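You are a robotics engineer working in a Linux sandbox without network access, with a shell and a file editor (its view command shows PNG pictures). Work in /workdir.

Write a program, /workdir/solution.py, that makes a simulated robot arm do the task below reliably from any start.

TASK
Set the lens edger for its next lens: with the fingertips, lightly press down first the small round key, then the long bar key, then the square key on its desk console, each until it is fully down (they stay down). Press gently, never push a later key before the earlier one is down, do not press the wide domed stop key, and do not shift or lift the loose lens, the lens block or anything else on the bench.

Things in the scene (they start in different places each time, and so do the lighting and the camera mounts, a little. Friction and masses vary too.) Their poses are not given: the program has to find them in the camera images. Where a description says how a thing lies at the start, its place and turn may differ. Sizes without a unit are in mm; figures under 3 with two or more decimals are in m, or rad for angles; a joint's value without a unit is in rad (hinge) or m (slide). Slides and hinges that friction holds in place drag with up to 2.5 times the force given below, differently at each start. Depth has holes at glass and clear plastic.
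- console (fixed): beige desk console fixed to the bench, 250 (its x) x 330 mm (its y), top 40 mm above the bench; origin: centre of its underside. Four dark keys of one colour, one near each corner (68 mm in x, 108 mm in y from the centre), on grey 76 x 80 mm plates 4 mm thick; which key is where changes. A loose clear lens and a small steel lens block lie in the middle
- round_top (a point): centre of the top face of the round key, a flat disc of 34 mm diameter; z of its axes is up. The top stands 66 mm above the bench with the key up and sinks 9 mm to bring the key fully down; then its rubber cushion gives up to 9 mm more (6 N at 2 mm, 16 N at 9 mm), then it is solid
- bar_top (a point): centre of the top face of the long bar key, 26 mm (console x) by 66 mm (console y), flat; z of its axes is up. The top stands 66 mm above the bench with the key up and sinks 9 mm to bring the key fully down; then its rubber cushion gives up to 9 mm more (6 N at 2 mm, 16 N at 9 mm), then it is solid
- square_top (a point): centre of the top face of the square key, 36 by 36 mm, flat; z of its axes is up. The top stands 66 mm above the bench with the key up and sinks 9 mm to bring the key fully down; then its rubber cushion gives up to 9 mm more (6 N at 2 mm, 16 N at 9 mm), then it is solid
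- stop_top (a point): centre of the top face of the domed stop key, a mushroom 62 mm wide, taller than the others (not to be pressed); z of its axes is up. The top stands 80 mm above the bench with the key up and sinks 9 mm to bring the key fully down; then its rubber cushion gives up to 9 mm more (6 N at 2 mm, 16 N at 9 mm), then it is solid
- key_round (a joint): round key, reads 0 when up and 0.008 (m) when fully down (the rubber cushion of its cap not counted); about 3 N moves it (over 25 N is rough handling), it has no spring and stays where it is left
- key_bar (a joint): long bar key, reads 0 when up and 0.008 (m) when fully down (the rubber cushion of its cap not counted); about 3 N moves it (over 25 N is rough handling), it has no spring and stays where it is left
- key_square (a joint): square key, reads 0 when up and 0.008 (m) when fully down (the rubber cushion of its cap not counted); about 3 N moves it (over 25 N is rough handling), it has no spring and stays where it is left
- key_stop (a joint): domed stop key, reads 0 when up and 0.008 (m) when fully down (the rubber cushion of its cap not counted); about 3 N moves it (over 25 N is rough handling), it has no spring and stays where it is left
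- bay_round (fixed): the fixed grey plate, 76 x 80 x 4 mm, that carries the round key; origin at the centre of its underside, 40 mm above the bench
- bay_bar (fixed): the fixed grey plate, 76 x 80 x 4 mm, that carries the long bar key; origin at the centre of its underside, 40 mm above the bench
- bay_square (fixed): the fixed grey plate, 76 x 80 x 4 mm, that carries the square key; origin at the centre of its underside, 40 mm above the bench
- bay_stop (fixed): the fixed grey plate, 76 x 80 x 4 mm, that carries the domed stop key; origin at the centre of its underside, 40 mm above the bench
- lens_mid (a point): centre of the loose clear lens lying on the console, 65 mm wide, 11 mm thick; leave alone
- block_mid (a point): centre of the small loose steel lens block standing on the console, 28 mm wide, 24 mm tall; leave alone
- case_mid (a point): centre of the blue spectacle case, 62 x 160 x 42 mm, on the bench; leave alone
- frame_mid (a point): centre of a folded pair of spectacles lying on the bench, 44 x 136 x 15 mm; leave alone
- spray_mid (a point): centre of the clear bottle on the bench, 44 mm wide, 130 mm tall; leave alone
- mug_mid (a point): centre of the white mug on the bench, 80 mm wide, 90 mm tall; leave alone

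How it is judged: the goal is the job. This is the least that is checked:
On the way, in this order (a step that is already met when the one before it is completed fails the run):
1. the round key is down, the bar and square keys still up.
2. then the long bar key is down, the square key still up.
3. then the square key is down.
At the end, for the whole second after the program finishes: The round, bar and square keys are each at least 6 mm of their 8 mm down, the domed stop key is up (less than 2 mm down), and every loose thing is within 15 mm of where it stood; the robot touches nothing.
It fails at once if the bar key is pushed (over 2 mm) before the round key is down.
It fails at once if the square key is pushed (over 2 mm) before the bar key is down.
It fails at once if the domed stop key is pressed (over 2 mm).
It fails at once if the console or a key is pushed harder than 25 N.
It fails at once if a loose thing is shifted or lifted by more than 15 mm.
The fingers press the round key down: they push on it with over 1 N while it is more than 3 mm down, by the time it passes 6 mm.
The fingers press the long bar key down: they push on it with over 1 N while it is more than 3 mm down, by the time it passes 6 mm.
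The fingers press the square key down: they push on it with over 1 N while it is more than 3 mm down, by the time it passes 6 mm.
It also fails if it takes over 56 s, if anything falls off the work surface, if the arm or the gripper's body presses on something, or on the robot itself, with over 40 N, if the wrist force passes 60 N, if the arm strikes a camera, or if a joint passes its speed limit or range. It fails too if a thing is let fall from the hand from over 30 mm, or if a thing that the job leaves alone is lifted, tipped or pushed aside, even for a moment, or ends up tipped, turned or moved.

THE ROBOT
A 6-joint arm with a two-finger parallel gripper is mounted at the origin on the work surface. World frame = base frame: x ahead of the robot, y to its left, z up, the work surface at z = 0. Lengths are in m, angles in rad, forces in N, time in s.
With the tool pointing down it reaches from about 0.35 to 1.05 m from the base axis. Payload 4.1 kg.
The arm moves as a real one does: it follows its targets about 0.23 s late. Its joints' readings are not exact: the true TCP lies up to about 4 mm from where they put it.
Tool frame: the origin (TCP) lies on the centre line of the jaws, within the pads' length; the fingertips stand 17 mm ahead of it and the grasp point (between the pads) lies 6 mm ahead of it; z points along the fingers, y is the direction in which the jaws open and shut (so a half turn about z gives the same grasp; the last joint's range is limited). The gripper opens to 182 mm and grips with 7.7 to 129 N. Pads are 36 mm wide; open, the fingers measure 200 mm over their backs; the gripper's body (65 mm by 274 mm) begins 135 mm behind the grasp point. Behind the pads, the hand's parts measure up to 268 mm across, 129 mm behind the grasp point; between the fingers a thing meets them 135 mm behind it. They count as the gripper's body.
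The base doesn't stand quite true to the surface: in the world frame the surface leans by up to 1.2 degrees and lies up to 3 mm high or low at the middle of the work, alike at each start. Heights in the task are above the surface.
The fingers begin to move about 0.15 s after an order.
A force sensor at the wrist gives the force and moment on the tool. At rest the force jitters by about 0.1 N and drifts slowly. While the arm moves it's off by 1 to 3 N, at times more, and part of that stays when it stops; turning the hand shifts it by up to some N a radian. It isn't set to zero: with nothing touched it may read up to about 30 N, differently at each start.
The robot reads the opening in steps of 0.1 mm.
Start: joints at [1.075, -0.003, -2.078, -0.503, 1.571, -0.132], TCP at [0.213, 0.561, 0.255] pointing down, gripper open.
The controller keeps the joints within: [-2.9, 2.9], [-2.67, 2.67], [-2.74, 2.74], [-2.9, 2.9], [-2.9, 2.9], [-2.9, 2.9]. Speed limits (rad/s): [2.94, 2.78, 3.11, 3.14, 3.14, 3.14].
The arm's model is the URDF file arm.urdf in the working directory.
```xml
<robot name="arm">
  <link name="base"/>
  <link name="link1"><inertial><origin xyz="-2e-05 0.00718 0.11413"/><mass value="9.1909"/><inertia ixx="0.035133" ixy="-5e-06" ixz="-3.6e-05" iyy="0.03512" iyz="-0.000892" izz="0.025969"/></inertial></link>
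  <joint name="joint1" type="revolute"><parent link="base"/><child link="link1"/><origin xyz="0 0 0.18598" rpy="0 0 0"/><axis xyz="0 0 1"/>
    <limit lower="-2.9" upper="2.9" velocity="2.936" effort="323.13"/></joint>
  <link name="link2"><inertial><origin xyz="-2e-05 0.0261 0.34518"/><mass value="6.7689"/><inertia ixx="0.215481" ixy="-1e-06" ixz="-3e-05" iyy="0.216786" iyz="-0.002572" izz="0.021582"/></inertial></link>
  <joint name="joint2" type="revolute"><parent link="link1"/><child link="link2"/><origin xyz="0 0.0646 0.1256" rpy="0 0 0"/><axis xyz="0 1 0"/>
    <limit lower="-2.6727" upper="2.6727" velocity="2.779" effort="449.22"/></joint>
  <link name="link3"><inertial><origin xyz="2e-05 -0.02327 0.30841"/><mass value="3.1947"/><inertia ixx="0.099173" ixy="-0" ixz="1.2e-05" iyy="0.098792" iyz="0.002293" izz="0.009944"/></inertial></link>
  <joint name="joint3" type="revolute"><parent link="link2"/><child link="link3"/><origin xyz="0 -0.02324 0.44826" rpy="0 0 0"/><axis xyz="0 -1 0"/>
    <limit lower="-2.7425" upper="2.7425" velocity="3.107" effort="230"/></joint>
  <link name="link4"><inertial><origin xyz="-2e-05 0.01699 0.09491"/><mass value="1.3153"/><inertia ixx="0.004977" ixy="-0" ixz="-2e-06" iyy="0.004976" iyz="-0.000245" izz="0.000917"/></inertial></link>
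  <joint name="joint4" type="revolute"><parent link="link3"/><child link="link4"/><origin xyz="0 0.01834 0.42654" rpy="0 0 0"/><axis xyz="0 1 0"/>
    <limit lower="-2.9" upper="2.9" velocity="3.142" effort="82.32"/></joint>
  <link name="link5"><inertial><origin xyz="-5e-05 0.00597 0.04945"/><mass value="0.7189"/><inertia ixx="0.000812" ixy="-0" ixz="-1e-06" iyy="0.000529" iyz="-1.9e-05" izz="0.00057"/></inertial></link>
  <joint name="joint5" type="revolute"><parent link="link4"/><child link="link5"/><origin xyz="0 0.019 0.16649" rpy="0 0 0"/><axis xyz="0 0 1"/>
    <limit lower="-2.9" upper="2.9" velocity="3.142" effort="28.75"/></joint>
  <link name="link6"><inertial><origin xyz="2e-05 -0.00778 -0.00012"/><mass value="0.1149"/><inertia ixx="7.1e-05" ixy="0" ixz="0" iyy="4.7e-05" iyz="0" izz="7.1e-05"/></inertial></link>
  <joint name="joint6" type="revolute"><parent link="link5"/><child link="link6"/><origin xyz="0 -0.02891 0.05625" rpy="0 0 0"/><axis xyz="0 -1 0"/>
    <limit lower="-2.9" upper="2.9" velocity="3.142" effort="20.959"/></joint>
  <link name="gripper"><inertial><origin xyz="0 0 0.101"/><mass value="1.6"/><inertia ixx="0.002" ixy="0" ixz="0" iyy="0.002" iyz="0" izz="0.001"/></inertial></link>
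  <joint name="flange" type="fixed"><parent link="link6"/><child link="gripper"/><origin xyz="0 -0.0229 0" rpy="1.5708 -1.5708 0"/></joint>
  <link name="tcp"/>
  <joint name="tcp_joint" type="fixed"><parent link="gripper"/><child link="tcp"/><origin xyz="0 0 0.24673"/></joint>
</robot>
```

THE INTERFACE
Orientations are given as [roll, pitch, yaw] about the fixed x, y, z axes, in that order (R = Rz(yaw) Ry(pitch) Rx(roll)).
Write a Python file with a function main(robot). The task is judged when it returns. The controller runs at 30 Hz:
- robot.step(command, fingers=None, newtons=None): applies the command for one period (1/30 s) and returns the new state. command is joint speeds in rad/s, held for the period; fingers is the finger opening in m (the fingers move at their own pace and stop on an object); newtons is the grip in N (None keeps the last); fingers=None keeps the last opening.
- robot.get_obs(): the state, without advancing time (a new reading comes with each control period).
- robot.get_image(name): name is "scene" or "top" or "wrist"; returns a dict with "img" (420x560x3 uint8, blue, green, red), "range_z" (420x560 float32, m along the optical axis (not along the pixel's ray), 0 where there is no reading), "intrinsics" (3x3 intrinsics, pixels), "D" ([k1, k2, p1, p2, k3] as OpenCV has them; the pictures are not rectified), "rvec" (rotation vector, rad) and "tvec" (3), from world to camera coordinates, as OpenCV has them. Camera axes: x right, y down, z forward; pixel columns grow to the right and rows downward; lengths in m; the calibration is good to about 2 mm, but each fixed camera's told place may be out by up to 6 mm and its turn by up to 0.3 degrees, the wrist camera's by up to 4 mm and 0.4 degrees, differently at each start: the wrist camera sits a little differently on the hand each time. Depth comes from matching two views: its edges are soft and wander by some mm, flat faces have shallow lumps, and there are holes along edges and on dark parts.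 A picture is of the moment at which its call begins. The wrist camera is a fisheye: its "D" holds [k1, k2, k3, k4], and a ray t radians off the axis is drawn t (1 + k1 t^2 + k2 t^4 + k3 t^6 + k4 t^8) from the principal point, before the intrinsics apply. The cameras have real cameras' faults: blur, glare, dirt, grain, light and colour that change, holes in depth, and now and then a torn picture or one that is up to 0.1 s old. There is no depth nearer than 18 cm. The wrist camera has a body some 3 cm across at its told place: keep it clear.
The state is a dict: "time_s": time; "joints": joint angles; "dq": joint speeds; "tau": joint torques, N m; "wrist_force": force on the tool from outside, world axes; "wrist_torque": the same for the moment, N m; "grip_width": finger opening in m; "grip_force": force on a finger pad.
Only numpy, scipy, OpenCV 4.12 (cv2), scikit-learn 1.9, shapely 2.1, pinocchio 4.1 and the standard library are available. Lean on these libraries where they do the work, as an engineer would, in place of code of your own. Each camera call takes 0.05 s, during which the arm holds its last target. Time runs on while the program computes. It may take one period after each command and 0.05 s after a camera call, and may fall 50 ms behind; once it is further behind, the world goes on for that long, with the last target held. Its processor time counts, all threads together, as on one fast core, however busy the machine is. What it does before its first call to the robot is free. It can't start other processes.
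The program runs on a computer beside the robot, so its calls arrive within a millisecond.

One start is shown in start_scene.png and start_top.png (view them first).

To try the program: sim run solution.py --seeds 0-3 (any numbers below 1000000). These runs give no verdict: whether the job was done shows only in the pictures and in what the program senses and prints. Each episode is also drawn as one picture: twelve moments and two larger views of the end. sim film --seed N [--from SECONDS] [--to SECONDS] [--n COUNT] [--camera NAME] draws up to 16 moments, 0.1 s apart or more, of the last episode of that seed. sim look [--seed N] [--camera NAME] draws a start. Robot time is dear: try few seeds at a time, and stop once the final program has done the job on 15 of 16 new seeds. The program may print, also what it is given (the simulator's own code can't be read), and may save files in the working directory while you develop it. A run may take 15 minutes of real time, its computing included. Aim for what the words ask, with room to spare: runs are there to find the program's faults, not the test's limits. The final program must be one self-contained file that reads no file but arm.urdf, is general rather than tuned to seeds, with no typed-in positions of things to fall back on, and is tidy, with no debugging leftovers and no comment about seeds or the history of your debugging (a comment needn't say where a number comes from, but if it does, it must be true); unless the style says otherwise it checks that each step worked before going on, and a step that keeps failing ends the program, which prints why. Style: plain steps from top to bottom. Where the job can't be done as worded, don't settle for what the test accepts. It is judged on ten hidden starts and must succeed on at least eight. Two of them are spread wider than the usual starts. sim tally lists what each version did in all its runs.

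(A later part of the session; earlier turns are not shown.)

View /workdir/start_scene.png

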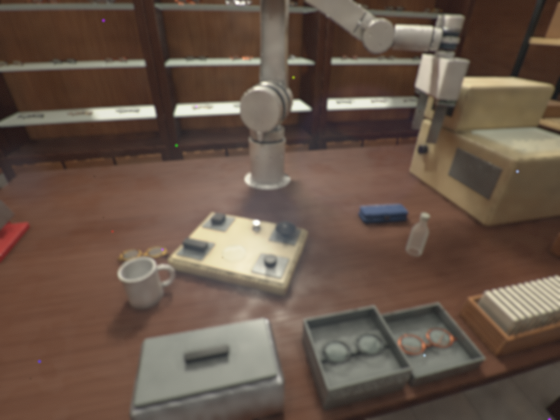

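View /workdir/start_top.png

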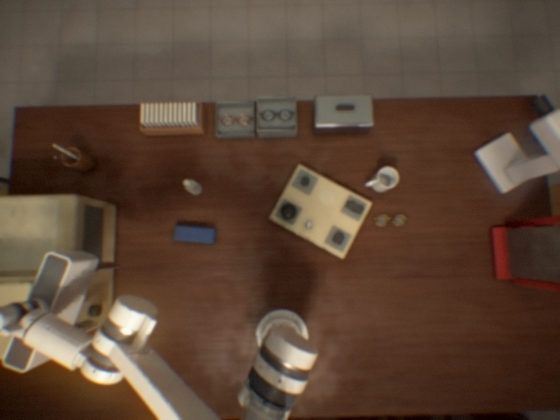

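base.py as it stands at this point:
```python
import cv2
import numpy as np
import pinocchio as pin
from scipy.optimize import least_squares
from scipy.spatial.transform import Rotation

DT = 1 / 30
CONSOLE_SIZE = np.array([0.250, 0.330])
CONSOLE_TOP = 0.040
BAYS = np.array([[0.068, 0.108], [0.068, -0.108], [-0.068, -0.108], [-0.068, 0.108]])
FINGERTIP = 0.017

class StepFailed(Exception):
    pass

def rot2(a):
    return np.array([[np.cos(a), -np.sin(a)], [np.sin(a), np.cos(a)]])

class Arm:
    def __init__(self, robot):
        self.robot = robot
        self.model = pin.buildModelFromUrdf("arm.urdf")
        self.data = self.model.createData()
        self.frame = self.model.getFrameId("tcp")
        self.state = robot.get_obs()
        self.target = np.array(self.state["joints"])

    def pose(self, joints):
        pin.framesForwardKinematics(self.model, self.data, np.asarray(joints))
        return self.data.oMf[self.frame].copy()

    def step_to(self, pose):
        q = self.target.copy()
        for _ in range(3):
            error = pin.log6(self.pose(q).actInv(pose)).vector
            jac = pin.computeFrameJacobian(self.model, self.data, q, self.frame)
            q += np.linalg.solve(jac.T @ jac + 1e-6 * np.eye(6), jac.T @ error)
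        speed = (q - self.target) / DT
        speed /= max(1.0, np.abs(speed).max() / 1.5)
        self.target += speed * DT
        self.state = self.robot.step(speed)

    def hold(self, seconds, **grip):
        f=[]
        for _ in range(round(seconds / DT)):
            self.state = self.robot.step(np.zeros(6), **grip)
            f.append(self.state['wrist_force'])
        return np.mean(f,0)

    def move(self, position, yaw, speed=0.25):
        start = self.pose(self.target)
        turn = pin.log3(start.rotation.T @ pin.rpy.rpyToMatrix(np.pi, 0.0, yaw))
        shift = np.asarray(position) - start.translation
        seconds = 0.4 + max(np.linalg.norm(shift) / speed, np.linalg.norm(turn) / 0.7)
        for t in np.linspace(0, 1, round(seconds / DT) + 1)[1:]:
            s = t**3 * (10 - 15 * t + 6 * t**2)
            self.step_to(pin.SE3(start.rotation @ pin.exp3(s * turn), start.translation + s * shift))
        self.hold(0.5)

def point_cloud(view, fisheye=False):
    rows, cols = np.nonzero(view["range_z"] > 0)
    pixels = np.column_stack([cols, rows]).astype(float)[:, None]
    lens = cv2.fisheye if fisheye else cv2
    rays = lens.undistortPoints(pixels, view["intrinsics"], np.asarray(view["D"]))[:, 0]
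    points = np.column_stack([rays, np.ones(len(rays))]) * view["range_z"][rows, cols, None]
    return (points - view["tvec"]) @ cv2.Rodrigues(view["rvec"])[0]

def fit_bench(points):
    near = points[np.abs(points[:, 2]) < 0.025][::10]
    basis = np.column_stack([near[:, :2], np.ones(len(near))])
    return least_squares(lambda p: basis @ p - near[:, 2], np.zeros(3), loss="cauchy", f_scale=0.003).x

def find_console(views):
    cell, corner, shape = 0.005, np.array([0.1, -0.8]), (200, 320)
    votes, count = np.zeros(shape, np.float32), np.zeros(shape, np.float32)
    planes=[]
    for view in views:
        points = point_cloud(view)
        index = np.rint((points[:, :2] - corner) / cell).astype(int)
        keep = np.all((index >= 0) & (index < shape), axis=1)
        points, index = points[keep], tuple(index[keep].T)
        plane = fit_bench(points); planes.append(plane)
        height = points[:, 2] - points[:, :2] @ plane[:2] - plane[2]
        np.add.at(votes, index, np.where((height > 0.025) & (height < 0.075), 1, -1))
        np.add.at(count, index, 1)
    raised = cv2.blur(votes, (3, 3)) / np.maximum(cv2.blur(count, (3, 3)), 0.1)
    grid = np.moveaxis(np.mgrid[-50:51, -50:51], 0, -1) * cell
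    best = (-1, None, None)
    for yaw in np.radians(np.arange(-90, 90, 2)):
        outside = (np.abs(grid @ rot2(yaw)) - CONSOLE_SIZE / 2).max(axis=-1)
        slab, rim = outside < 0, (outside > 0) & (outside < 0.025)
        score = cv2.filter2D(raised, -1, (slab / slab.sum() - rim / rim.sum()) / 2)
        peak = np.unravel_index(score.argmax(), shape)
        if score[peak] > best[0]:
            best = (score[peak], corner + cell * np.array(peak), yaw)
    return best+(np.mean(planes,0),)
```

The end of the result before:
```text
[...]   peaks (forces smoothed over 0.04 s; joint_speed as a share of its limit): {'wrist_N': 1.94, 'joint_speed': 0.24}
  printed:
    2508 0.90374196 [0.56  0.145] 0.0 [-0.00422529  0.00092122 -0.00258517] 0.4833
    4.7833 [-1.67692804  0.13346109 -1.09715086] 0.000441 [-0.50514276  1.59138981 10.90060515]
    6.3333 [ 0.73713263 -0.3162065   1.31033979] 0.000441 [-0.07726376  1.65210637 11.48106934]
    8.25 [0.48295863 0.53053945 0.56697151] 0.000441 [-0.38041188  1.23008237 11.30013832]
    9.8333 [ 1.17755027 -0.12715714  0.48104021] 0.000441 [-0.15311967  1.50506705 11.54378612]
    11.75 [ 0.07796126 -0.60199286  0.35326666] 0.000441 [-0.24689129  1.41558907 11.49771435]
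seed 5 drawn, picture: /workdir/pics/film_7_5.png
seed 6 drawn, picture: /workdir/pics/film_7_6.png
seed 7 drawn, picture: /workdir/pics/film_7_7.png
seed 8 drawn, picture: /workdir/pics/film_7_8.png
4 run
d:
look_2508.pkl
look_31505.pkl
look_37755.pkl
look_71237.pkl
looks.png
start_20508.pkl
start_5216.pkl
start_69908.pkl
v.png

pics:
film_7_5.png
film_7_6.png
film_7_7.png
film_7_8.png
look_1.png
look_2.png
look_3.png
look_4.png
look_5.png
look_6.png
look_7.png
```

```bash
cd /workdir; cat > v2.py <<'E'
from base import *
import pickle,glob
def proj(v,P):
    return cv2.fisheye.projectPoints(P.reshape(-1,1,3),v['rvec'],v['tvec'],v['intrinsics'],np.array(v['D']))[0].reshape(*P.shape[:-1],2).astype('f4')
rows=[]
for f in sorted(glob.glob('d/look_*.pkl')):
    d=pickle.load(open(f,'rb'));pl=d['pl'];row=[]
    for b,vs in zip(BAYS,d['w'][1:]):
        v=vs[0]
        g=np.moveaxis(np.mgrid[-100:100,-100:100],0,-1)*.0006
        xy=d['c']+(g+b)@rot2(d['yaw']).T;P=np.dstack([xy,xy@pl[:2]+pl[2]+.066])
        uv=proj(v,P);row.append(cv2.remap(v['img'],uv,None,cv2.INTER_CUBIC))
        W=point_cloud(v,True);H=np.full((420,560),-1,'f4');H[v['range_z']>0]=W[:,2]-W[:,:2]@pl[:2]-pl[2]
        h=cv2.remap(H,uv,None,0);c=cv2.applyColorMap(np.clip((h-.03)/.06*255,0,255).astype('uint8'),cv2.COLORMAP_TURBO);c[h<-.5]=0;row.append(c)
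    rows.append(np.hstack(row))
cv2.imwrite('d/v.png',np.vstack(rows))
cv2.imwrite('d/v2.png',cv2.resize(d['w'][0][0]['img'],None,fx=2.5,fy=2.5,interpolation=cv2.INTER_CUBIC))
E
python3 v2.py
```

View /workdir/d/v.png

View /workdir/d/v2.png

View /workdir/pics/film_7_7.png

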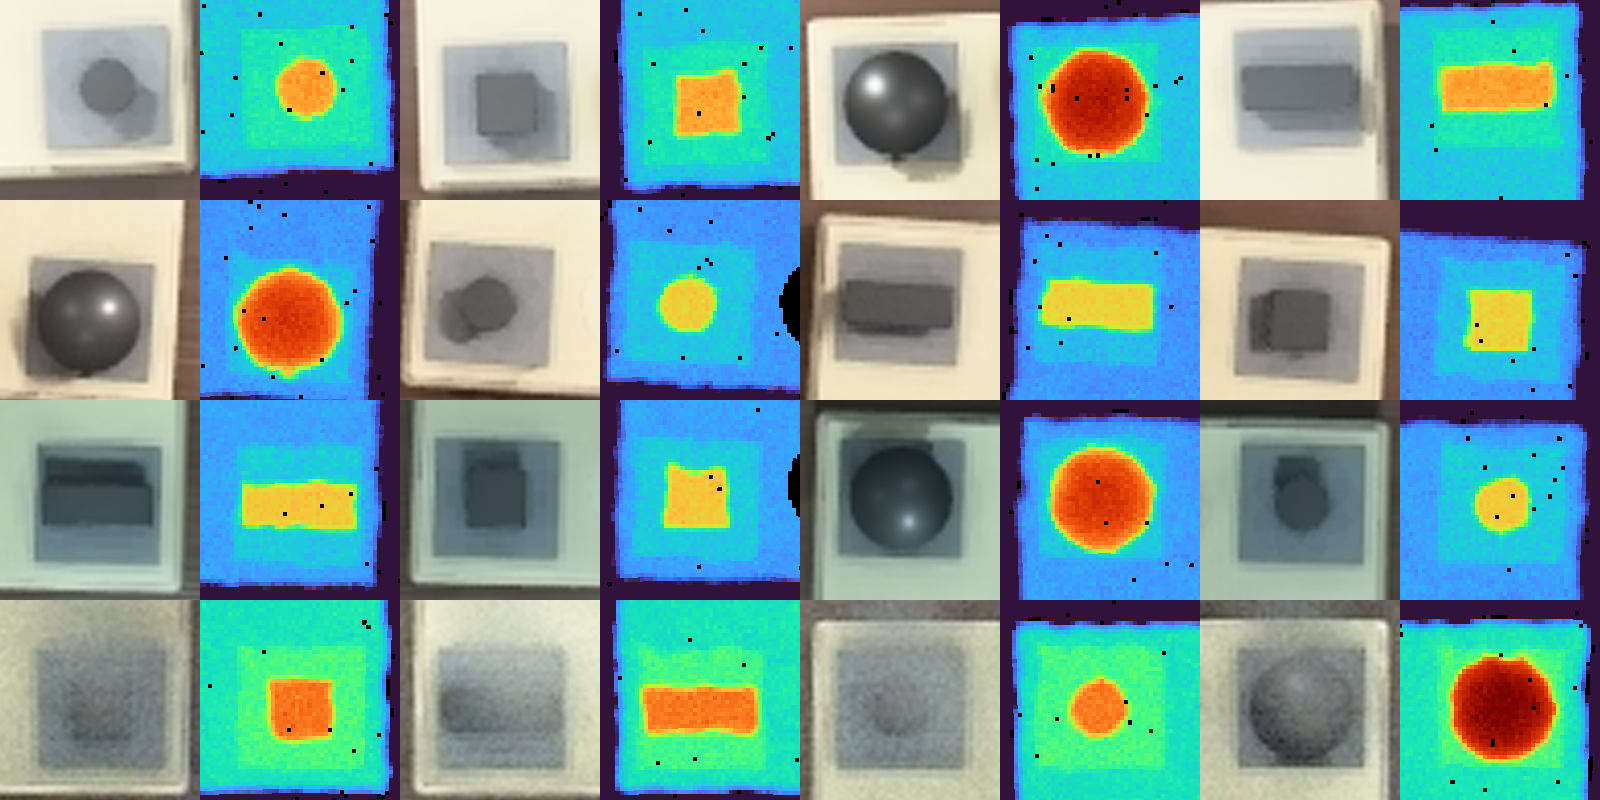

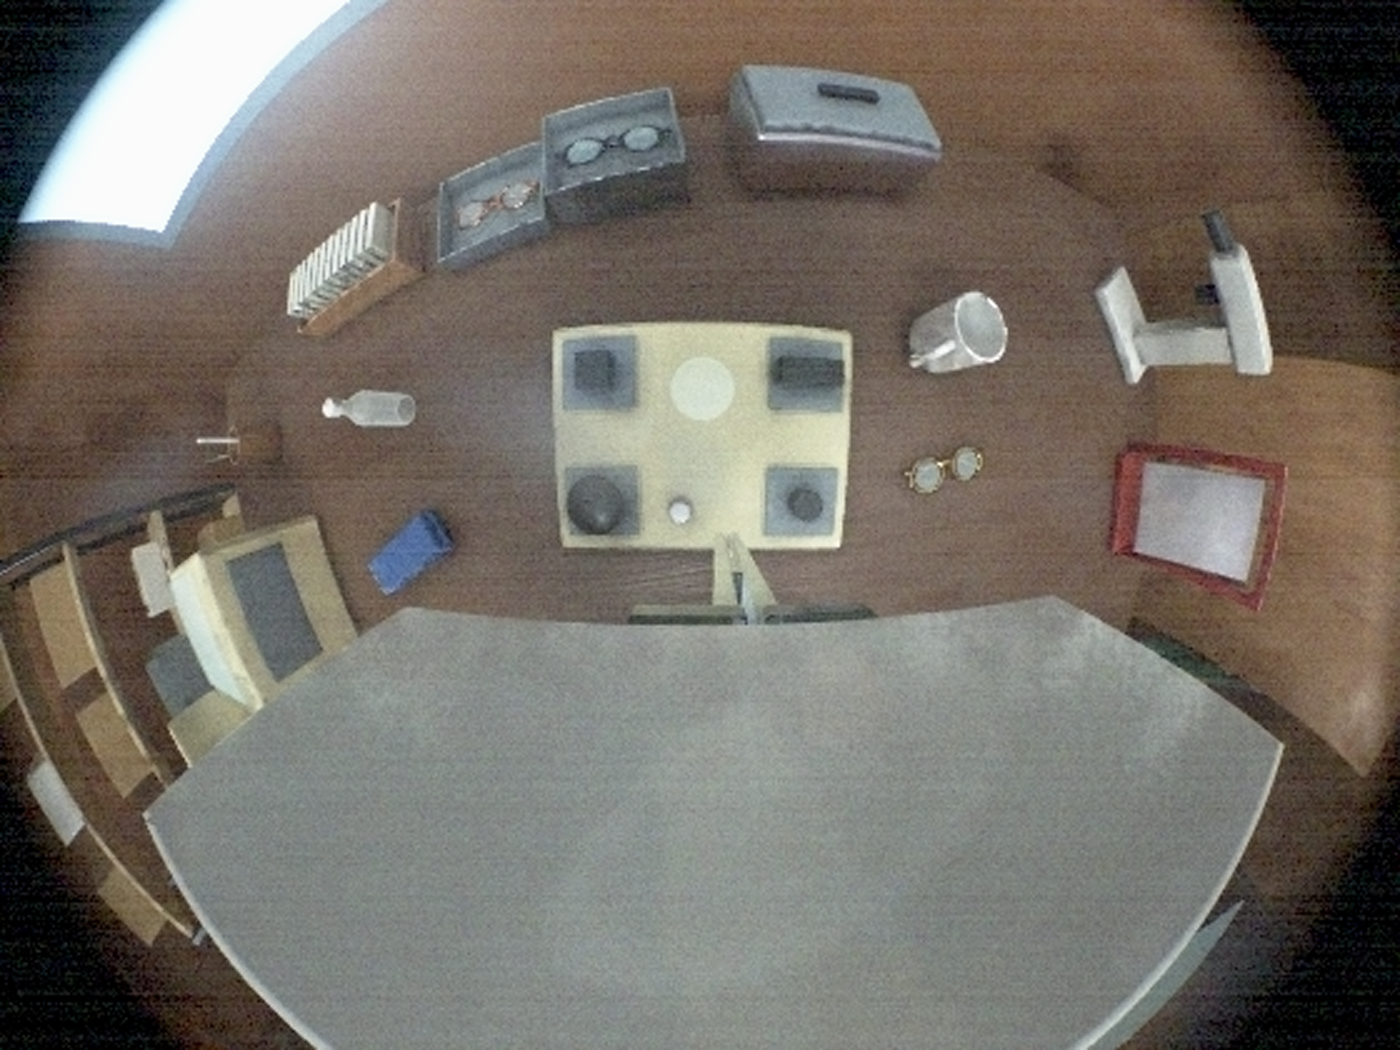

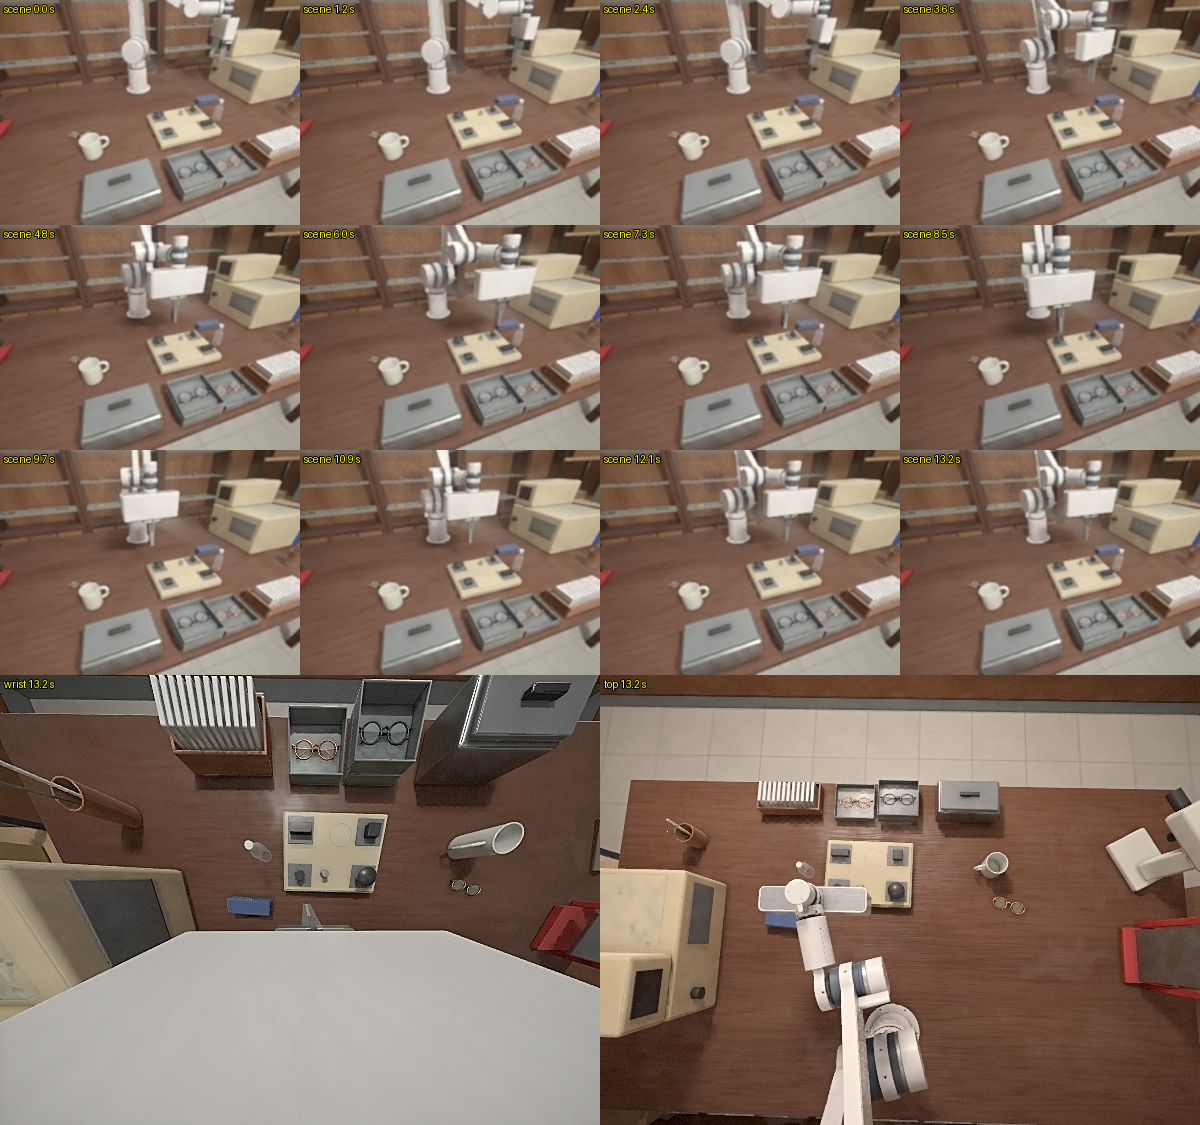

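```bash
cd /workdir; cat > solution.py <<'E'
"""Set the lens edger: press the round, the bar and the square key, in that order.

The fixed cameras locate the console and the wrist camera's depth tells the keys
apart. Each key is pressed with the shut fingertips until it is felt to bottom
out, and is then looked at again. Units are m, rad, N and s.
"""
import cv2
import numpy as np
import pinocchio as pin
from scipy.optimize import least_squares

# The console, in its own frame; heights of keys are above its deck.
CONSOLE_SIZE = np.array([0.250, 0.330])
DECK_HEIGHT = 0.040
PLATE_SIZE = np.array([0.076, 0.080])
BAYS = np.array([[-0.068, 0.108], [0.068, 0.108], [0.068, -0.108], [-0.068, -0.108]])
KEY_HEIGHT = 0.026
KEY_TRAVEL = 0.009
OUTLINES = {
    "round": lambda x, y: np.hypot(x, y) <= 0.017,
    "bar": lambda x, y: (abs(x) <= 0.013) & (abs(y) <= 0.033),
    "square": lambda x, y: (abs(x) <= 0.018) & (abs(y) <= 0.018),
    "stop": lambda x, y: np.hypot(x, y) <= 0.031,
}
ORDER = ("round", "bar", "square")

# Motion.
DT = 1 / 30
FINGERTIP = 0.017       # fingertips ahead of the TCP
TRAVEL_HEIGHT = 0.180   # TCP above the bench: the fingertips clear the bottle
VIEW_SETBACK = 0.065    # TCP behind a key, so that the fingers do not hide it
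NEAR_REACH = 0.430      # nearer the base than this, the hand leans to spare the elbow
MAX_JOINT_SPEED = 1.5

# Pressing.
HOVER = 0.018           # fingertips above the key when the guarded descent begins
TOUCH_FORCE = 1.5
BOTTOM_RISE = 2.5       # rise over a key's sliding force that marks its end stop
FORCE_LIMIT = 13.0
HEIGHT_TOLERANCE = 0.002
TRIES = 3


class StepFailed(Exception):
    """A step could not be done; the message says why."""


def rot2(angle):
    return np.array([[np.cos(angle), -np.sin(angle)], [np.sin(angle), np.cos(angle)]])


def square_grid(half_cells, cell):
    """xy of the cells of a square grid centred on zero."""
    axis = np.arange(-half_cells, half_cells + 1) * cell
    return np.stack(np.meshgrid(axis, axis, indexing="ij"), axis=-1)


def plane_z(plane, xy):
    return xy @ plane[:2] + plane[2]


def height_above(plane, points):
    return points[..., 2] - plane_z(plane, points[..., :2])


def fit_plane(points, guess):
    """Robust fit of z = a x + b y + c to the points near the guessed plane."""
    near = points[np.abs(height_above(guess, points)) < 0.025]
    if len(near) < 100:
        raise StepFailed("too little depth to fit a surface")
    near = near[::1 + len(near) // 3000]
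    return least_squares(height_above, guess, args=(near,), loss="cauchy", f_scale=0.003).x


class Console:
    """Where the console lies: its centre, its turn and the plane of the bench."""

    def __init__(self, centre, yaw, bench):
        self.centre, self.yaw, self.bench = centre, yaw, bench

    def to_world(self, xy):
        return self.centre + xy @ rot2(self.yaw).T

    def to_local(self, xy):
        return (xy - self.centre) @ rot2(self.yaw)


class Arm:
    """Straight-line tool motion on top of the joint speed interface."""

    def __init__(self, robot):
        self.robot = robot
        self.model = pin.buildModelFromUrdf("arm.urdf")
        self.data = self.model.createData()
        self.frame = self.model.getFrameId("tcp")
        self.state = robot.get_obs()
        self.target = np.array(self.state["joints"])

    def pose_at(self, joints):
        pin.framesForwardKinematics(self.model, self.data, np.asarray(joints))
        return self.data.oMf[self.frame].copy()

    def commanded(self):
        return self.pose_at(self.target)

    def measured(self):
        return self.pose_at(self.state["joints"])

    def step_to(self, pose):
        """Command a nearby tool pose for one period."""
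        joints = self.target.copy()
        for _ in range(3):
            error = pin.log6(self.pose_at(joints).actInv(pose)).vector
            jac = pin.computeFrameJacobian(self.model, self.data, joints, self.frame)
            joints += np.linalg.solve(jac.T @ jac + 1e-6 * np.eye(6), jac.T @ error)
        if np.any(np.abs(joints) > self.model.upperPositionLimit - 0.02):
            raise StepFailed("the move would take a joint to the end of its range")
        speed = (joints - self.target) / DT
        speed /= max(1.0, np.abs(speed).max() / MAX_JOINT_SPEED)
        self.target += speed * DT
        self.state = self.robot.step(speed)

    def hold(self, seconds, **grip):
        """Stand still; returns the mean upward force read meanwhile."""
        forces = []
        for _ in range(round(seconds / DT)):
            self.state = self.robot.step(np.zeros(6), **grip)
            forces.append(self.state["wrist_force"][2])
        return np.mean(forces)

    def glide(self, goal):
        """Command a smooth straight move, without waiting for the arm to catch up."""
        start = self.commanded()
        shift = goal.translation - start.translation
        turn = pin.log3(start.rotation.T @ goal.rotation)
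        seconds = 0.4 + max(np.linalg.norm(shift) / 0.25, np.linalg.norm(turn) / 0.8)
        for t in np.linspace(0, 1, round(seconds / DT) + 1)[1:]:
            s = t**3 * (10 - 15 * t + 6 * t**2)
            self.step_to(pin.SE3(start.rotation @ pin.exp3(s * turn), start.translation + s * shift))

    def glide_by(self, shift):
        start = self.commanded()
        self.glide(pin.SE3(start.rotation, start.translation + shift))

    def move(self, goal):
        """Move, settle and check that the tool arrived."""
        self.glide(goal)
        for _ in range(TRIES):
            self.hold(0.5)
            if np.linalg.norm(self.measured().translation - goal.translation) < 0.004:
                return
        raise StepFailed("the arm did not arrive where it was sent")


def hand_down(xy, z, yaw):
    """Tool pose with the fingers down, leaning a little where the base is near."""
    radius = np.linalg.norm(xy)
    lean = np.clip((NEAR_REACH - radius) / 0.3, 0.0, 0.3)
    tangent = np.array([-xy[1], xy[0], 0.0]) / radius
    return pin.SE3(pin.exp3(lean * tangent) @ pin.rpy.rpyToMatrix(np.pi, 0.0, yaw), np.r_[xy, z])


def travel_pose(console, xy, setback=0.0):
    """Tool pose at travel height over xy, set back along the console's x axis."""
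    xy = xy - rot2(console.yaw) @ [setback, 0.0]
    return hand_down(xy, plane_z(console.bench, xy) + TRAVEL_HEIGHT, console.yaw)


def scan(robot, camera):
    """A camera's view and its world point per pixel (NaN in holes), median of three frames."""
    views = [robot.get_image(camera) for _ in range(3)]
    view = views[-1]
    depth = np.median([v["range_z"] for v in views], axis=0)
    rows, cols = np.nonzero(depth)
    pixels = np.column_stack([cols, rows]).astype(float)[:, None]
    if not len(pixels):
        raise StepFailed(f"the {camera} camera gives no depth")
    lens = cv2.fisheye if camera == "wrist" else cv2
    rays = lens.undistortPoints(pixels, view["intrinsics"], np.asarray(view["D"]))[:, 0]
    in_camera = np.column_stack([rays, np.ones(len(rays))]) * depth[rows, cols, None]
    points = np.full((*depth.shape, 3), np.nan)
    points[rows, cols] = (in_camera - view["tvec"]) @ cv2.Rodrigues(view["rvec"])[0]
    return view, points


def find_console(robot):
    """Match a raised slab of the console's size to the fixed cameras' depth."""
    cell, corner, shape = 0.005, np.array([0.1, -0.8]), (200, 320)
    votes, count = np.zeros(shape, np.float32), np.zeros(shape, np.float32)
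    benches = []
    for camera in ("top", "scene"):
        points = scan(robot, camera)[1].reshape(-1, 3)
        cells = np.rint((points[:, :2] - corner) / cell)
        on_map = np.all((cells >= 0) & (cells < shape), axis=1)
        points, cells = points[on_map], tuple(cells[on_map].astype(int).T)
        benches.append(fit_plane(points, np.zeros(3)))
        height = height_above(benches[-1], points) - DECK_HEIGHT
        np.add.at(votes, cells, np.where((height > -0.015) & (height < 0.035), 1, -1))
        np.add.at(count, cells, 1)
    raised = cv2.blur(votes, (3, 3)) / np.maximum(cv2.blur(count, (3, 3)), 0.1)

    matches = []
    for yaw in np.radians(np.arange(-90, 90, 2)):
        outside = (np.abs(square_grid(50, cell) @ rot2(yaw)) - CONSOLE_SIZE / 2).max(axis=-1)
        slab, rim = outside < 0, (outside >= 0) & (outside < 0.025)
        score = cv2.filter2D(raised, -1, (slab / slab.sum() - rim / rim.sum()) / 2)
        matches.append((score.max(), yaw, np.unravel_index(score.argmax(), shape)))
    quality, yaw, peak = max(matches)
    if quality < 0.55:
        raise StepFailed(f"nothing on the bench looks like the console (match {quality:.2f})")
    return Console(corner + cell * np.array(peak), yaw, np.mean(benches, axis=0))


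def look_at_key(arm, console, xy):
    """Take the wrist camera over xy; returns its view, its points and the deck's plane."""
    arm.move(travel_pose(console, xy, VIEW_SETBACK))
    view, points = scan(arm.robot, "wrist")
    local = np.abs(console.to_local(points[..., :2]))
    on_console = np.all(local < CONSOLE_SIZE / 2 - 0.010, axis=-1)
    on_plate = np.all(np.abs(local - np.abs(BAYS[0])) < PLATE_SIZE / 2 + 0.005, axis=-1)
    deck = fit_plane(points[on_console & ~on_plate], console.bench + [0, 0, DECK_HEIGHT])
    return view, points, deck


def match_key(view, points, deck, console, bay):
    """Name and top centre of the key whose outline best fits what stands in a bay."""
    grid = square_grid(55, 0.001)
    xy = console.to_world(bay + grid)
    tops = np.dstack([xy, plane_z(deck, xy) + KEY_HEIGHT])
    pixels = cv2.fisheye.projectPoints(tops.reshape(-1, 1, 3), view["rvec"], view["tvec"],
                                       view["intrinsics"], np.asarray(view["D"]))[0]

    # Raised pixels count for a key and low ones against. Holes count slightly for, as keys are dark.
    evidence = np.nan_to_num(np.sign(height_above(deck, points) - 0.65 * KEY_HEIGHT), nan=0.3)
    evidence = cv2.remap(evidence, pixels.reshape(xy.shape).astype(np.float32), None, cv2.INTER_LINEAR)
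    evidence = cv2.GaussianBlur(evidence, (0, 0), 1.0)
    near_bay = np.linalg.norm(grid, axis=-1) < 0.022
    scores = {name: near_bay * cv2.filter2D(evidence, -1, outline(grid[..., 0], grid[..., 1]).astype(float))
              for name, outline in OUTLINES.items()}
    name = max(scores, key=lambda n: scores[n].max())
    if scores[name].max() <= 0:
        raise StepFailed("a bay shows no raised key")
    return name, tops.reshape(-1, 3)[scores[name].argmax()]


def identify_keys(arm, console):
    """Look into each bay; returns the top centre of each key by name."""
    found = [match_key(*look_at_key(arm, console, console.to_world(bay)), console, bay) for bay in BAYS]
    keys = dict(found)
    if len(keys) < len(OUTLINES):
        raise StepFailed(f"expected one key of each shape, saw {[name for name, _ in found]}")
    return keys


def push_to_end_stop(arm):
    """Descend slowly until the force rises clearly above that which slides the key."""
    unloaded = arm.hold(0.3)
    pose = arm.commanded()
    lowest = pose.translation[2] - HOVER - KEY_TRAVEL - 0.016
    heights, forces = [], []
    touch_height = pose.translation[2]
    while pose.translation[2] > lowest:
        heights.append(arm.measured().translation[2])
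        forces.append(arm.state["wrist_force"][2] - unloaded)
        force = np.mean(forces[-3:])
        if force < TOUCH_FORCE:
            touch_height = heights[-1]
        depth = touch_height - np.array(heights)
        enough = FORCE_LIMIT
        if depth[-1] > KEY_TRAVEL:
            sliding = np.array(forces)[(depth > 0.4 * KEY_TRAVEL) & (depth < 0.8 * KEY_TRAVEL)]
            enough = min(enough, np.median(sliding) + BOTTOM_RISE)
        if force > enough:
            arm.hold(0.3)
            return
        pose.translation[2] -= DT * (0.012 if depth[-1] < 0.003 else 0.005)
        arm.step_to(pose)
    raise StepFailed("the fingertips felt no end stop")


def press_key(arm, console, top):
    """Press the key whose top centre is given, lift off and see that it is down."""
    over_key = travel_pose(console, top[:2])
    arm.glide(over_key)
    arm.move(hand_down(top[:2], top[2] + HOVER + FINGERTIP, console.yaw))
    try:
        push_to_end_stop(arm)
    finally:
        arm.glide(over_key)

    _, points, deck = look_at_key(arm, console, top[:2])
    on_key = points[np.linalg.norm(points[..., :2] - top[:2], axis=-1) < 0.010]
    if len(on_key) < 5:
        raise StepFailed("no depth on the key to confirm that it is down")
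    sunk = KEY_HEIGHT - np.median(height_above(deck, on_key))
    if sunk < KEY_TRAVEL - HEIGHT_TOLERANCE:
        raise StepFailed(f"the key sank only {sunk * 1000:.1f} mm")
    return sunk


def shut_fingers(arm):
    for _ in range(15):
        arm.hold(0.2, fingers=0.0, newtons=20.0)
        if arm.state["grip_width"] < 0.003:
            return
    raise StepFailed("the fingers stay open")


def attempt(what, step, *args):
    """Run a step, again if it fails; gives up after TRIES failures."""
    for _ in range(TRIES):
        try:
            return step(*args)
        except StepFailed as failure:
            reason = f"{what}: {failure}"
            print(reason)
    raise StepFailed(reason)


def main(robot):
    arm = Arm(robot)
    try:
        # 1. Find the console while the arm is out of the cameras' way.
        console = attempt("finding the console", find_console, robot)

        # 2. Shut the fingers, and draw the hand clear of its surroundings before turning it.
        attempt("shutting the fingers", shut_fingers, arm)
        towards = console.centre - arm.commanded().translation[:2]
        arm.glide_by(np.r_[0.15 * towards / np.linalg.norm(towards), 0.0])

        # 3. Tell the keys apart.
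        keys = attempt("identifying the keys", identify_keys, arm, console)

        # 4. Press them in order, each only once the one before is seen to be down.
        for name in ORDER:
            sunk = attempt(f"pressing the {name} key", press_key, arm, console, keys[name])
            print(f"The {name} key is down: it sank {sunk * 1000:.1f} mm.")
    except StepFailed as failure:
        print(f"Stopped, job not done. {failure}")
E
cat > dev_tail.py <<'E'

import pickle
_main=main;_push=push_to_end_stop;_match=match_key;_ident=identify_keys
LOG={'steps':[],'push':[],'match':[]};G={}
def push_to_end_stop(arm):
    a=len(LOG['steps'])
    try:_push(arm)
    finally:LOG['push'].append((a,len(LOG['steps'])))
def match_key(view,points,deck,console,bay):
    LOG['match'].append((view,points.astype('f4'),deck,vars(console),bay))
    r=_match(view,points,deck,console,bay);print(r[0],r[1].round(3),'r',np.hypot(*r[1][:2]).round(3),((console.to_local(r[1][:2])-bay)*1e3).round());return r
def identify_keys(arm,console):
    G['k']=_ident(arm,console);G['a']=arm;G['c']=console;return G['k']
class R:
    def __init__(s,r):s.r=r;s.get_obs=r.get_obs;s.get_image=r.get_image
    def step(s,*a,**k):
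        o=s.r.step(*a,**k);LOG['steps'].append(o);return o
def main(robot):
    tag=int(abs(robot.get_obs()['wrist_force'][0])*1e4);print('tag',tag)
    _main(R(robot))
    pickle.dump(LOG,open('d/run_%d.pkl'%tag,'wb'))
E
cat solution.py dev_tail.py > dev.py; sim run dev.py --seeds 0-3
cat > v3.py <<'E'
from solution import *
import pickle,glob
class Rb:
    def get_obs(s):return {'joints':np.zeros(6)}
arm=Arm(Rb());rows=[]
for f in sorted(glob.glob('d/run_*.pkl')):
    L=pickle.load(open(f,'rb'));row=[]
    print(f,'max q',np.abs([s['joints'] for s in L['steps']]).max(0).round(2))
    for a,b in L['push'][:3]:
        S=L['steps'][a:b+12];P=np.array([arm.pose_at(s['joints']).translation for s in S]);F=np.array([s['wrist_force'] for s in S]);F-=F[:9].mean(0)
        T=np.array([s['wrist_torque'] for s in S]);T-=T[:9].mean(0);i=F[:,2].argmax()
        print(F[i].round(1),T[i].round(3),'xy drift',((P[i]-P[8])*1e3).round(1),(b-a)/30)
        im=np.full((260,500,3),255,'u1')
        for k in range(0,41,5):cv2.line(im,(10+k*12,0),(10+k*12,260),(220,)*3)
        for k in range(0,15,2):cv2.line(im,(0,230-k*16),(500,230-k*16),(220,)*3);cv2.putText(im,str(k),(0,230-k*16),0,.35,(0,0,0))
        for j,c in enumerate([(255,150,150),(150,220,150),(0,0,200)]):
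            cv2.polylines(im,[np.c_[10+(P[0,2]-P[:,2])*12e3,230-F[:,j]*16].astype('i4')],False,c)
        row.append(im)
    if len(row)==3:rows.append(np.hstack(row))
cv2.imwrite('d/v.png',np.vstack(rows))
E
python3 v3.py
```

View /workdir/d/v.png

```text
seed 0: ran (37.71 s, 0.33 s of it while the program computed)
  peaks (forces smoothed over 0.04 s; joint_speed as a share of its limit): {'wrist_N': 10.96, 'joint_speed': 0.3}
  printed:
    tag 69908
    stop [0.417 0.055 0.067] r 0.42 [-2. -0.]
    round [0.552 0.042 0.066] r 0.554 [-2.  1.]
    bar [ 0.532 -0.174  0.065] r 0.56 [1. 1.]
    square [ 0.397 -0.161  0.066] r 0.429 [ 1. -1.]
    The round key is down: it sank 7.5 mm.
    The bar key is down: it sank 7.5 mm.
    The square key is down: it sank 8.0 mm.
seed 1: ran (36.67 s, 0.35 s of it while the program computed)
  peaks (forces smoothed over 0.04 s; joint_speed as a share of its limit): {'wrist_N': 11.46, 'joint_speed': 0.29}
  printed:
    tag 20508
    round [0.389 0.258 0.065] r 0.467 [-1. -6.]
    bar [0.523 0.284 0.064] r 0.595 [-1. -4.]
    stop [0.564 0.071 0.063] r 0.568 [ 2. -5.]
    square [0.431 0.045 0.064] r 0.433 [ 3. -7.]
    The round key is down: it sank 7.8 mm.
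    The bar key is down: it sank 7.8 mm.
    The square key is down: it sank 7.5 mm.
seed 2: ran (39.43 s, 0.28 s of it while the program computed)
  peaks (forces smoothed over 0.04 s; joint_speed as a share of its limit): {'wrist_N': 12.63, 'joint_speed': 0.3}
  printed:
    tag 5216
    stop [0.523 0.014 0.067] r 0.524 [ 2. -3.]
    bar [ 0.632 -0.069  0.067] r 0.636 [ 3. -6.]
    square [ 0.502 -0.242  0.067] r 0.557 [-1. -6.]
    round [ 0.394 -0.159  0.068] r 0.425 [-1. -3.]
    The round key is down: it sank 8.0 mm.
    The bar key is down: it sank 8.0 mm.
    The square key is down: it sank 7.8 mm.
seed 3: ran (38.39 s, 0.34 s of it while the program computed)
  peaks (forces smoothed over 0.04 s; joint_speed as a share of its limit): {'wrist_N': 10.16, 'joint_speed': 0.31}
  printed:
    tag 63720
    bar [0.465 0.023 0.069] r 0.465 [4. 2.]
    round [0.599 0.037 0.069] r 0.6 [3. 2.]
    square [ 0.621 -0.179  0.068] r 0.646 [2. 1.]
    stop [ 0.484 -0.192  0.069] r 0.521 [1. 2.]
    The round key is down: it sank 7.8 mm.
    The bar key is down: it sank 7.7 mm.
    The square key is down: it sank 7.5 mm.
seed 0 drawn, picture: /workdir/pics/film_11_0.png
seed 1 drawn, picture: /workdir/pics/film_11_1.png
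seed 2 drawn, picture: /workdir/pics/film_11_2.png
seed 3 drawn, picture: /workdir/pics/film_11_3.png
4 run
d/run_20508.pkl max q [1.08 0.38 2.66 1.16 1.57 0.38]
[-3.9 -0.4  7.9] [-0.     1.123 -0.008] xy drift [  0.   -0.4 -29.4] 3.7666666666666666
[-3.8  0.2  7.3] [4.000e-03 1.111e+00 1.000e-03] xy drift [ -0.1   0.  -28.4] 3.6333333333333333
[-5.6  0.9 10.2] [ 0.305  1.584 -0.01 ] xy drift [  0.1   0.  -31.2] 4.066666666666666
d/run_5216.pkl max q [1.08 0.4  2.66 1.14 1.57 0.58]
[-5.   3.  11.1] [8.370e-01 1.366e+00 1.000e-03] xy drift [  0.2  -0.  -35.8] 4.633333333333334
[-6.2  1.3  9.7] [ 0.429  1.782 -0.005] xy drift [  0.    1.  -34.2] 4.3
[-5.6  3.  10.8] [ 0.88   1.762 -0.   ] xy drift [ -0.   -0.  -34.9] 4.5
d/run_63720.pkl max q [1.08 0.45 2.58 1.15 1.57 0.72]
[-3.   4.8  8.2] [ 1.368  0.889 -0.014] xy drift [  0.1  -0.5 -34.7] 4.266666666666667
[-4.2  0.9  9.2] [0.232 1.271 0.006] xy drift [  0.    0.  -35.5] 4.366666666666666
[-3.9  1.5  7.6] [ 0.396  1.217 -0.014] xy drift [ -0.1   0.  -34.5] 4.166666666666667
d/run_69908.pkl max q [1.08 0.44 2.66 1.16 1.58 0.51]
[-4.5  0.7  9.1] [0.224 1.347 0.012] xy drift [ -0.2   0.4 -32.4] 4.1
[-3.5  1.3  7.8] [ 0.422  1.046 -0.009] xy drift [ -0.1   0.1 -31.4] 3.9
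[-4.4  2.2  9.7] [0.689 1.28  0.013] xy drift [ -0.2  -0.4 -33. ] 4.2
```

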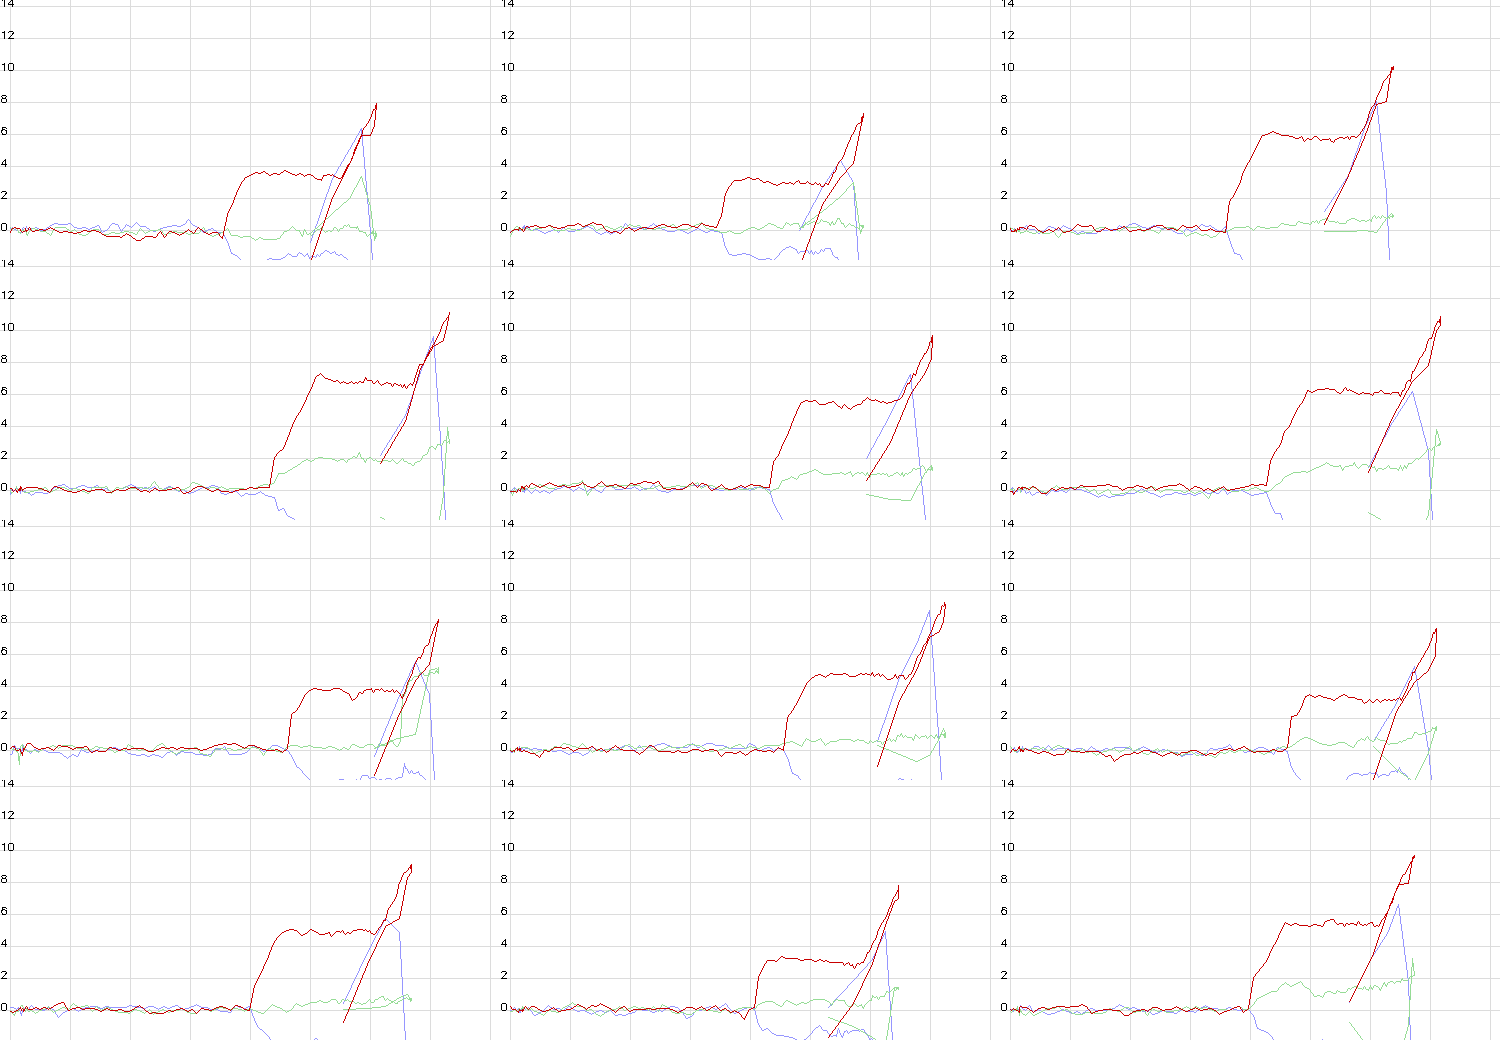

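```bash
cd /workdir; python3 - <<'E'
s=open('solution.py').read()
s=s.replace("KEY_TRAVEL = 0.009","KEY_TRAVEL = 0.008      # not counting the give of the cushion")
s=s.replace("HEIGHT_TOLERANCE = 0.002","HEIGHT_TOLERANCE = 0.0013")
s=s.replace("KEY_TRAVEL - 0.016","KEY_TRAVEL - 0.018")
s=s.replace("(depth > 0.4 * KEY_TRAVEL) & (depth < 0.8 * KEY_TRAVEL)","(depth > KEY_TRAVEL / 2) & (depth < KEY_TRAVEL)")
s=s.replace("""    finally:
        arm.glide(over_key)""","""    finally:
        arm.glide_by([0.0, 0.0, 0.010], speed=0.03)
        arm.glide(over_key)""")
s=s.replace("def glide(self, goal):","def glide(self, goal, speed=TRAVEL_SPEED):").replace("np.linalg.norm(shift) / 0.25","np.linalg.norm(shift) / speed")
s=s.replace("def glide_by(self, shift):","def glide_by(self, shift, speed=TRAVEL_SPEED):").replace("start.translation + shift))","start.translation + shift), speed)")
s=s.replace("MAX_JOINT_SPEED = 1.5","TRAVEL_SPEED = 0.25\nMAX_JOINT_SPEED = 1.5")
open('solution.py','w').write(s)
E
cat > t.py <<'E'
import solution as S,pickle,glob,inspect,itertools
from solution import *
src=inspect.getsource(match_key).replace("    name = max(","    print(sorted([(int(v.max()),k) for k,v in scores.items()])[::-1][:2],end=' ')\n    name = max(")
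exec(src)
for f in glob.glob('d/run_*pkl'):
    for v,p,deck,c,b in pickle.load(open(f,'rb'))['match']:
        n,t=match_key(v,p.astype(float),deck,Console(**c),b);k=p[np.linalg.norm(p[...,:2]-t[:2],axis=-1)<.01];print(len(k),np.median(height_above(deck,k)).round(4))
class Rb:
    def __init__(s):s.q=np.array([1.075,-.003,-2.078,-.503,1.571,-.132]);s.Q=[];s.v=0
    def get_obs(s):return {'joints':s.q.copy(),'wrist_force':np.zeros(3)}
    def step(s,v,**k):s.q=s.q+v*DT;s.Q.append(s.q);s.v=max(s.v,abs(v).max());return s.get_obs()
M=[]
for x,y,yaw in itertools.product([.40,.44,.66],[-.25,0,.25],[-1.5,-.8,0,.8,1.5]):
    r=Rb();a=Arm(r);c=Console(np.array([x,y]),yaw,np.zeros(3))
    try:
        t=c.centre-a.commanded().translation[:2];a.glide_by(np.r_[.15*t/np.linalg.norm(t),0])
        for b in BAYS:a.move(travel_pose(c,c.to_world(b),VIEW_SETBACK))
        for b in BAYS[[0,3,1,2]]:
            p=c.to_world(b);a.glide(travel_pose(c,p));a.move(hand_down(p,.065,yaw));a.glide(travel_pose(c,p));a.move(travel_pose(c,p,VIEW_SETBACK))
        M.append(np.r_[np.abs(r.Q).max(0),r.v])
    except StepFailed as e:print(x,y,yaw,e,r.q.round(2),a.commanded().translation.round(3))
print(np.max(M,0))
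E
python3 t.py
```

```bash
cd /workdir; sim film --seed 2 --from 15 --to 38 --n 12 --camera scene
```

View /workdir/pics/film_11_2.png

```text
[(2787, 'stop'), (1335, 'bar')] 52 0.0401
[(1361, 'bar'), (607, 'round')] 47 0.026
[(1013, 'square'), (876, 'round')] 50 0.0259
[(727, 'round'), (489, 'square')] 55 0.0259
[(2873, 'stop'), (1385, 'bar')] 55 0.04
[(712, 'round'), (464, 'square')] 48 0.0267
[(1479, 'bar'), (658, 'round')] 49 0.0263
[(1114, 'square'), (894, 'round')] 53 0.026
[(1439, 'bar'), (669, 'round')] 54 0.0261
[(722, 'round'), (476, 'square')] 49 0.0259
[(1113, 'square'), (886, 'round')] 51 0.0263
[(2717, 'stop'), (1318, 'bar')] 54 0.0401
[(797, 'round'), (604, 'square')] 50 0.0263
[(1529, 'bar'), (797, 'square')] 50 0.0264
[(2862, 'stop'), (1410, 'bar')] 56 0.0403
[(1128, 'square'), (885, 'round')] 52 0.0267
0.4 0 -0.8 the move would take a joint to the end of its range [-0.31 -0.36 -2.72 -0.49  1.51  0.5 ] [ 0.275 -0.026  0.079]
0.4 0 0.8 the move would take a joint to the end of its range [-0.12 -0.36 -2.72 -0.49  1.51 -0.91] [0.275 0.026 0.079]
[1.1071267  1.07699736 2.70456264 1.17660631 1.66080572 2.59292081
 1.5       ]
```

```text
picture: /workdir/pics/part_0_2.png
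```

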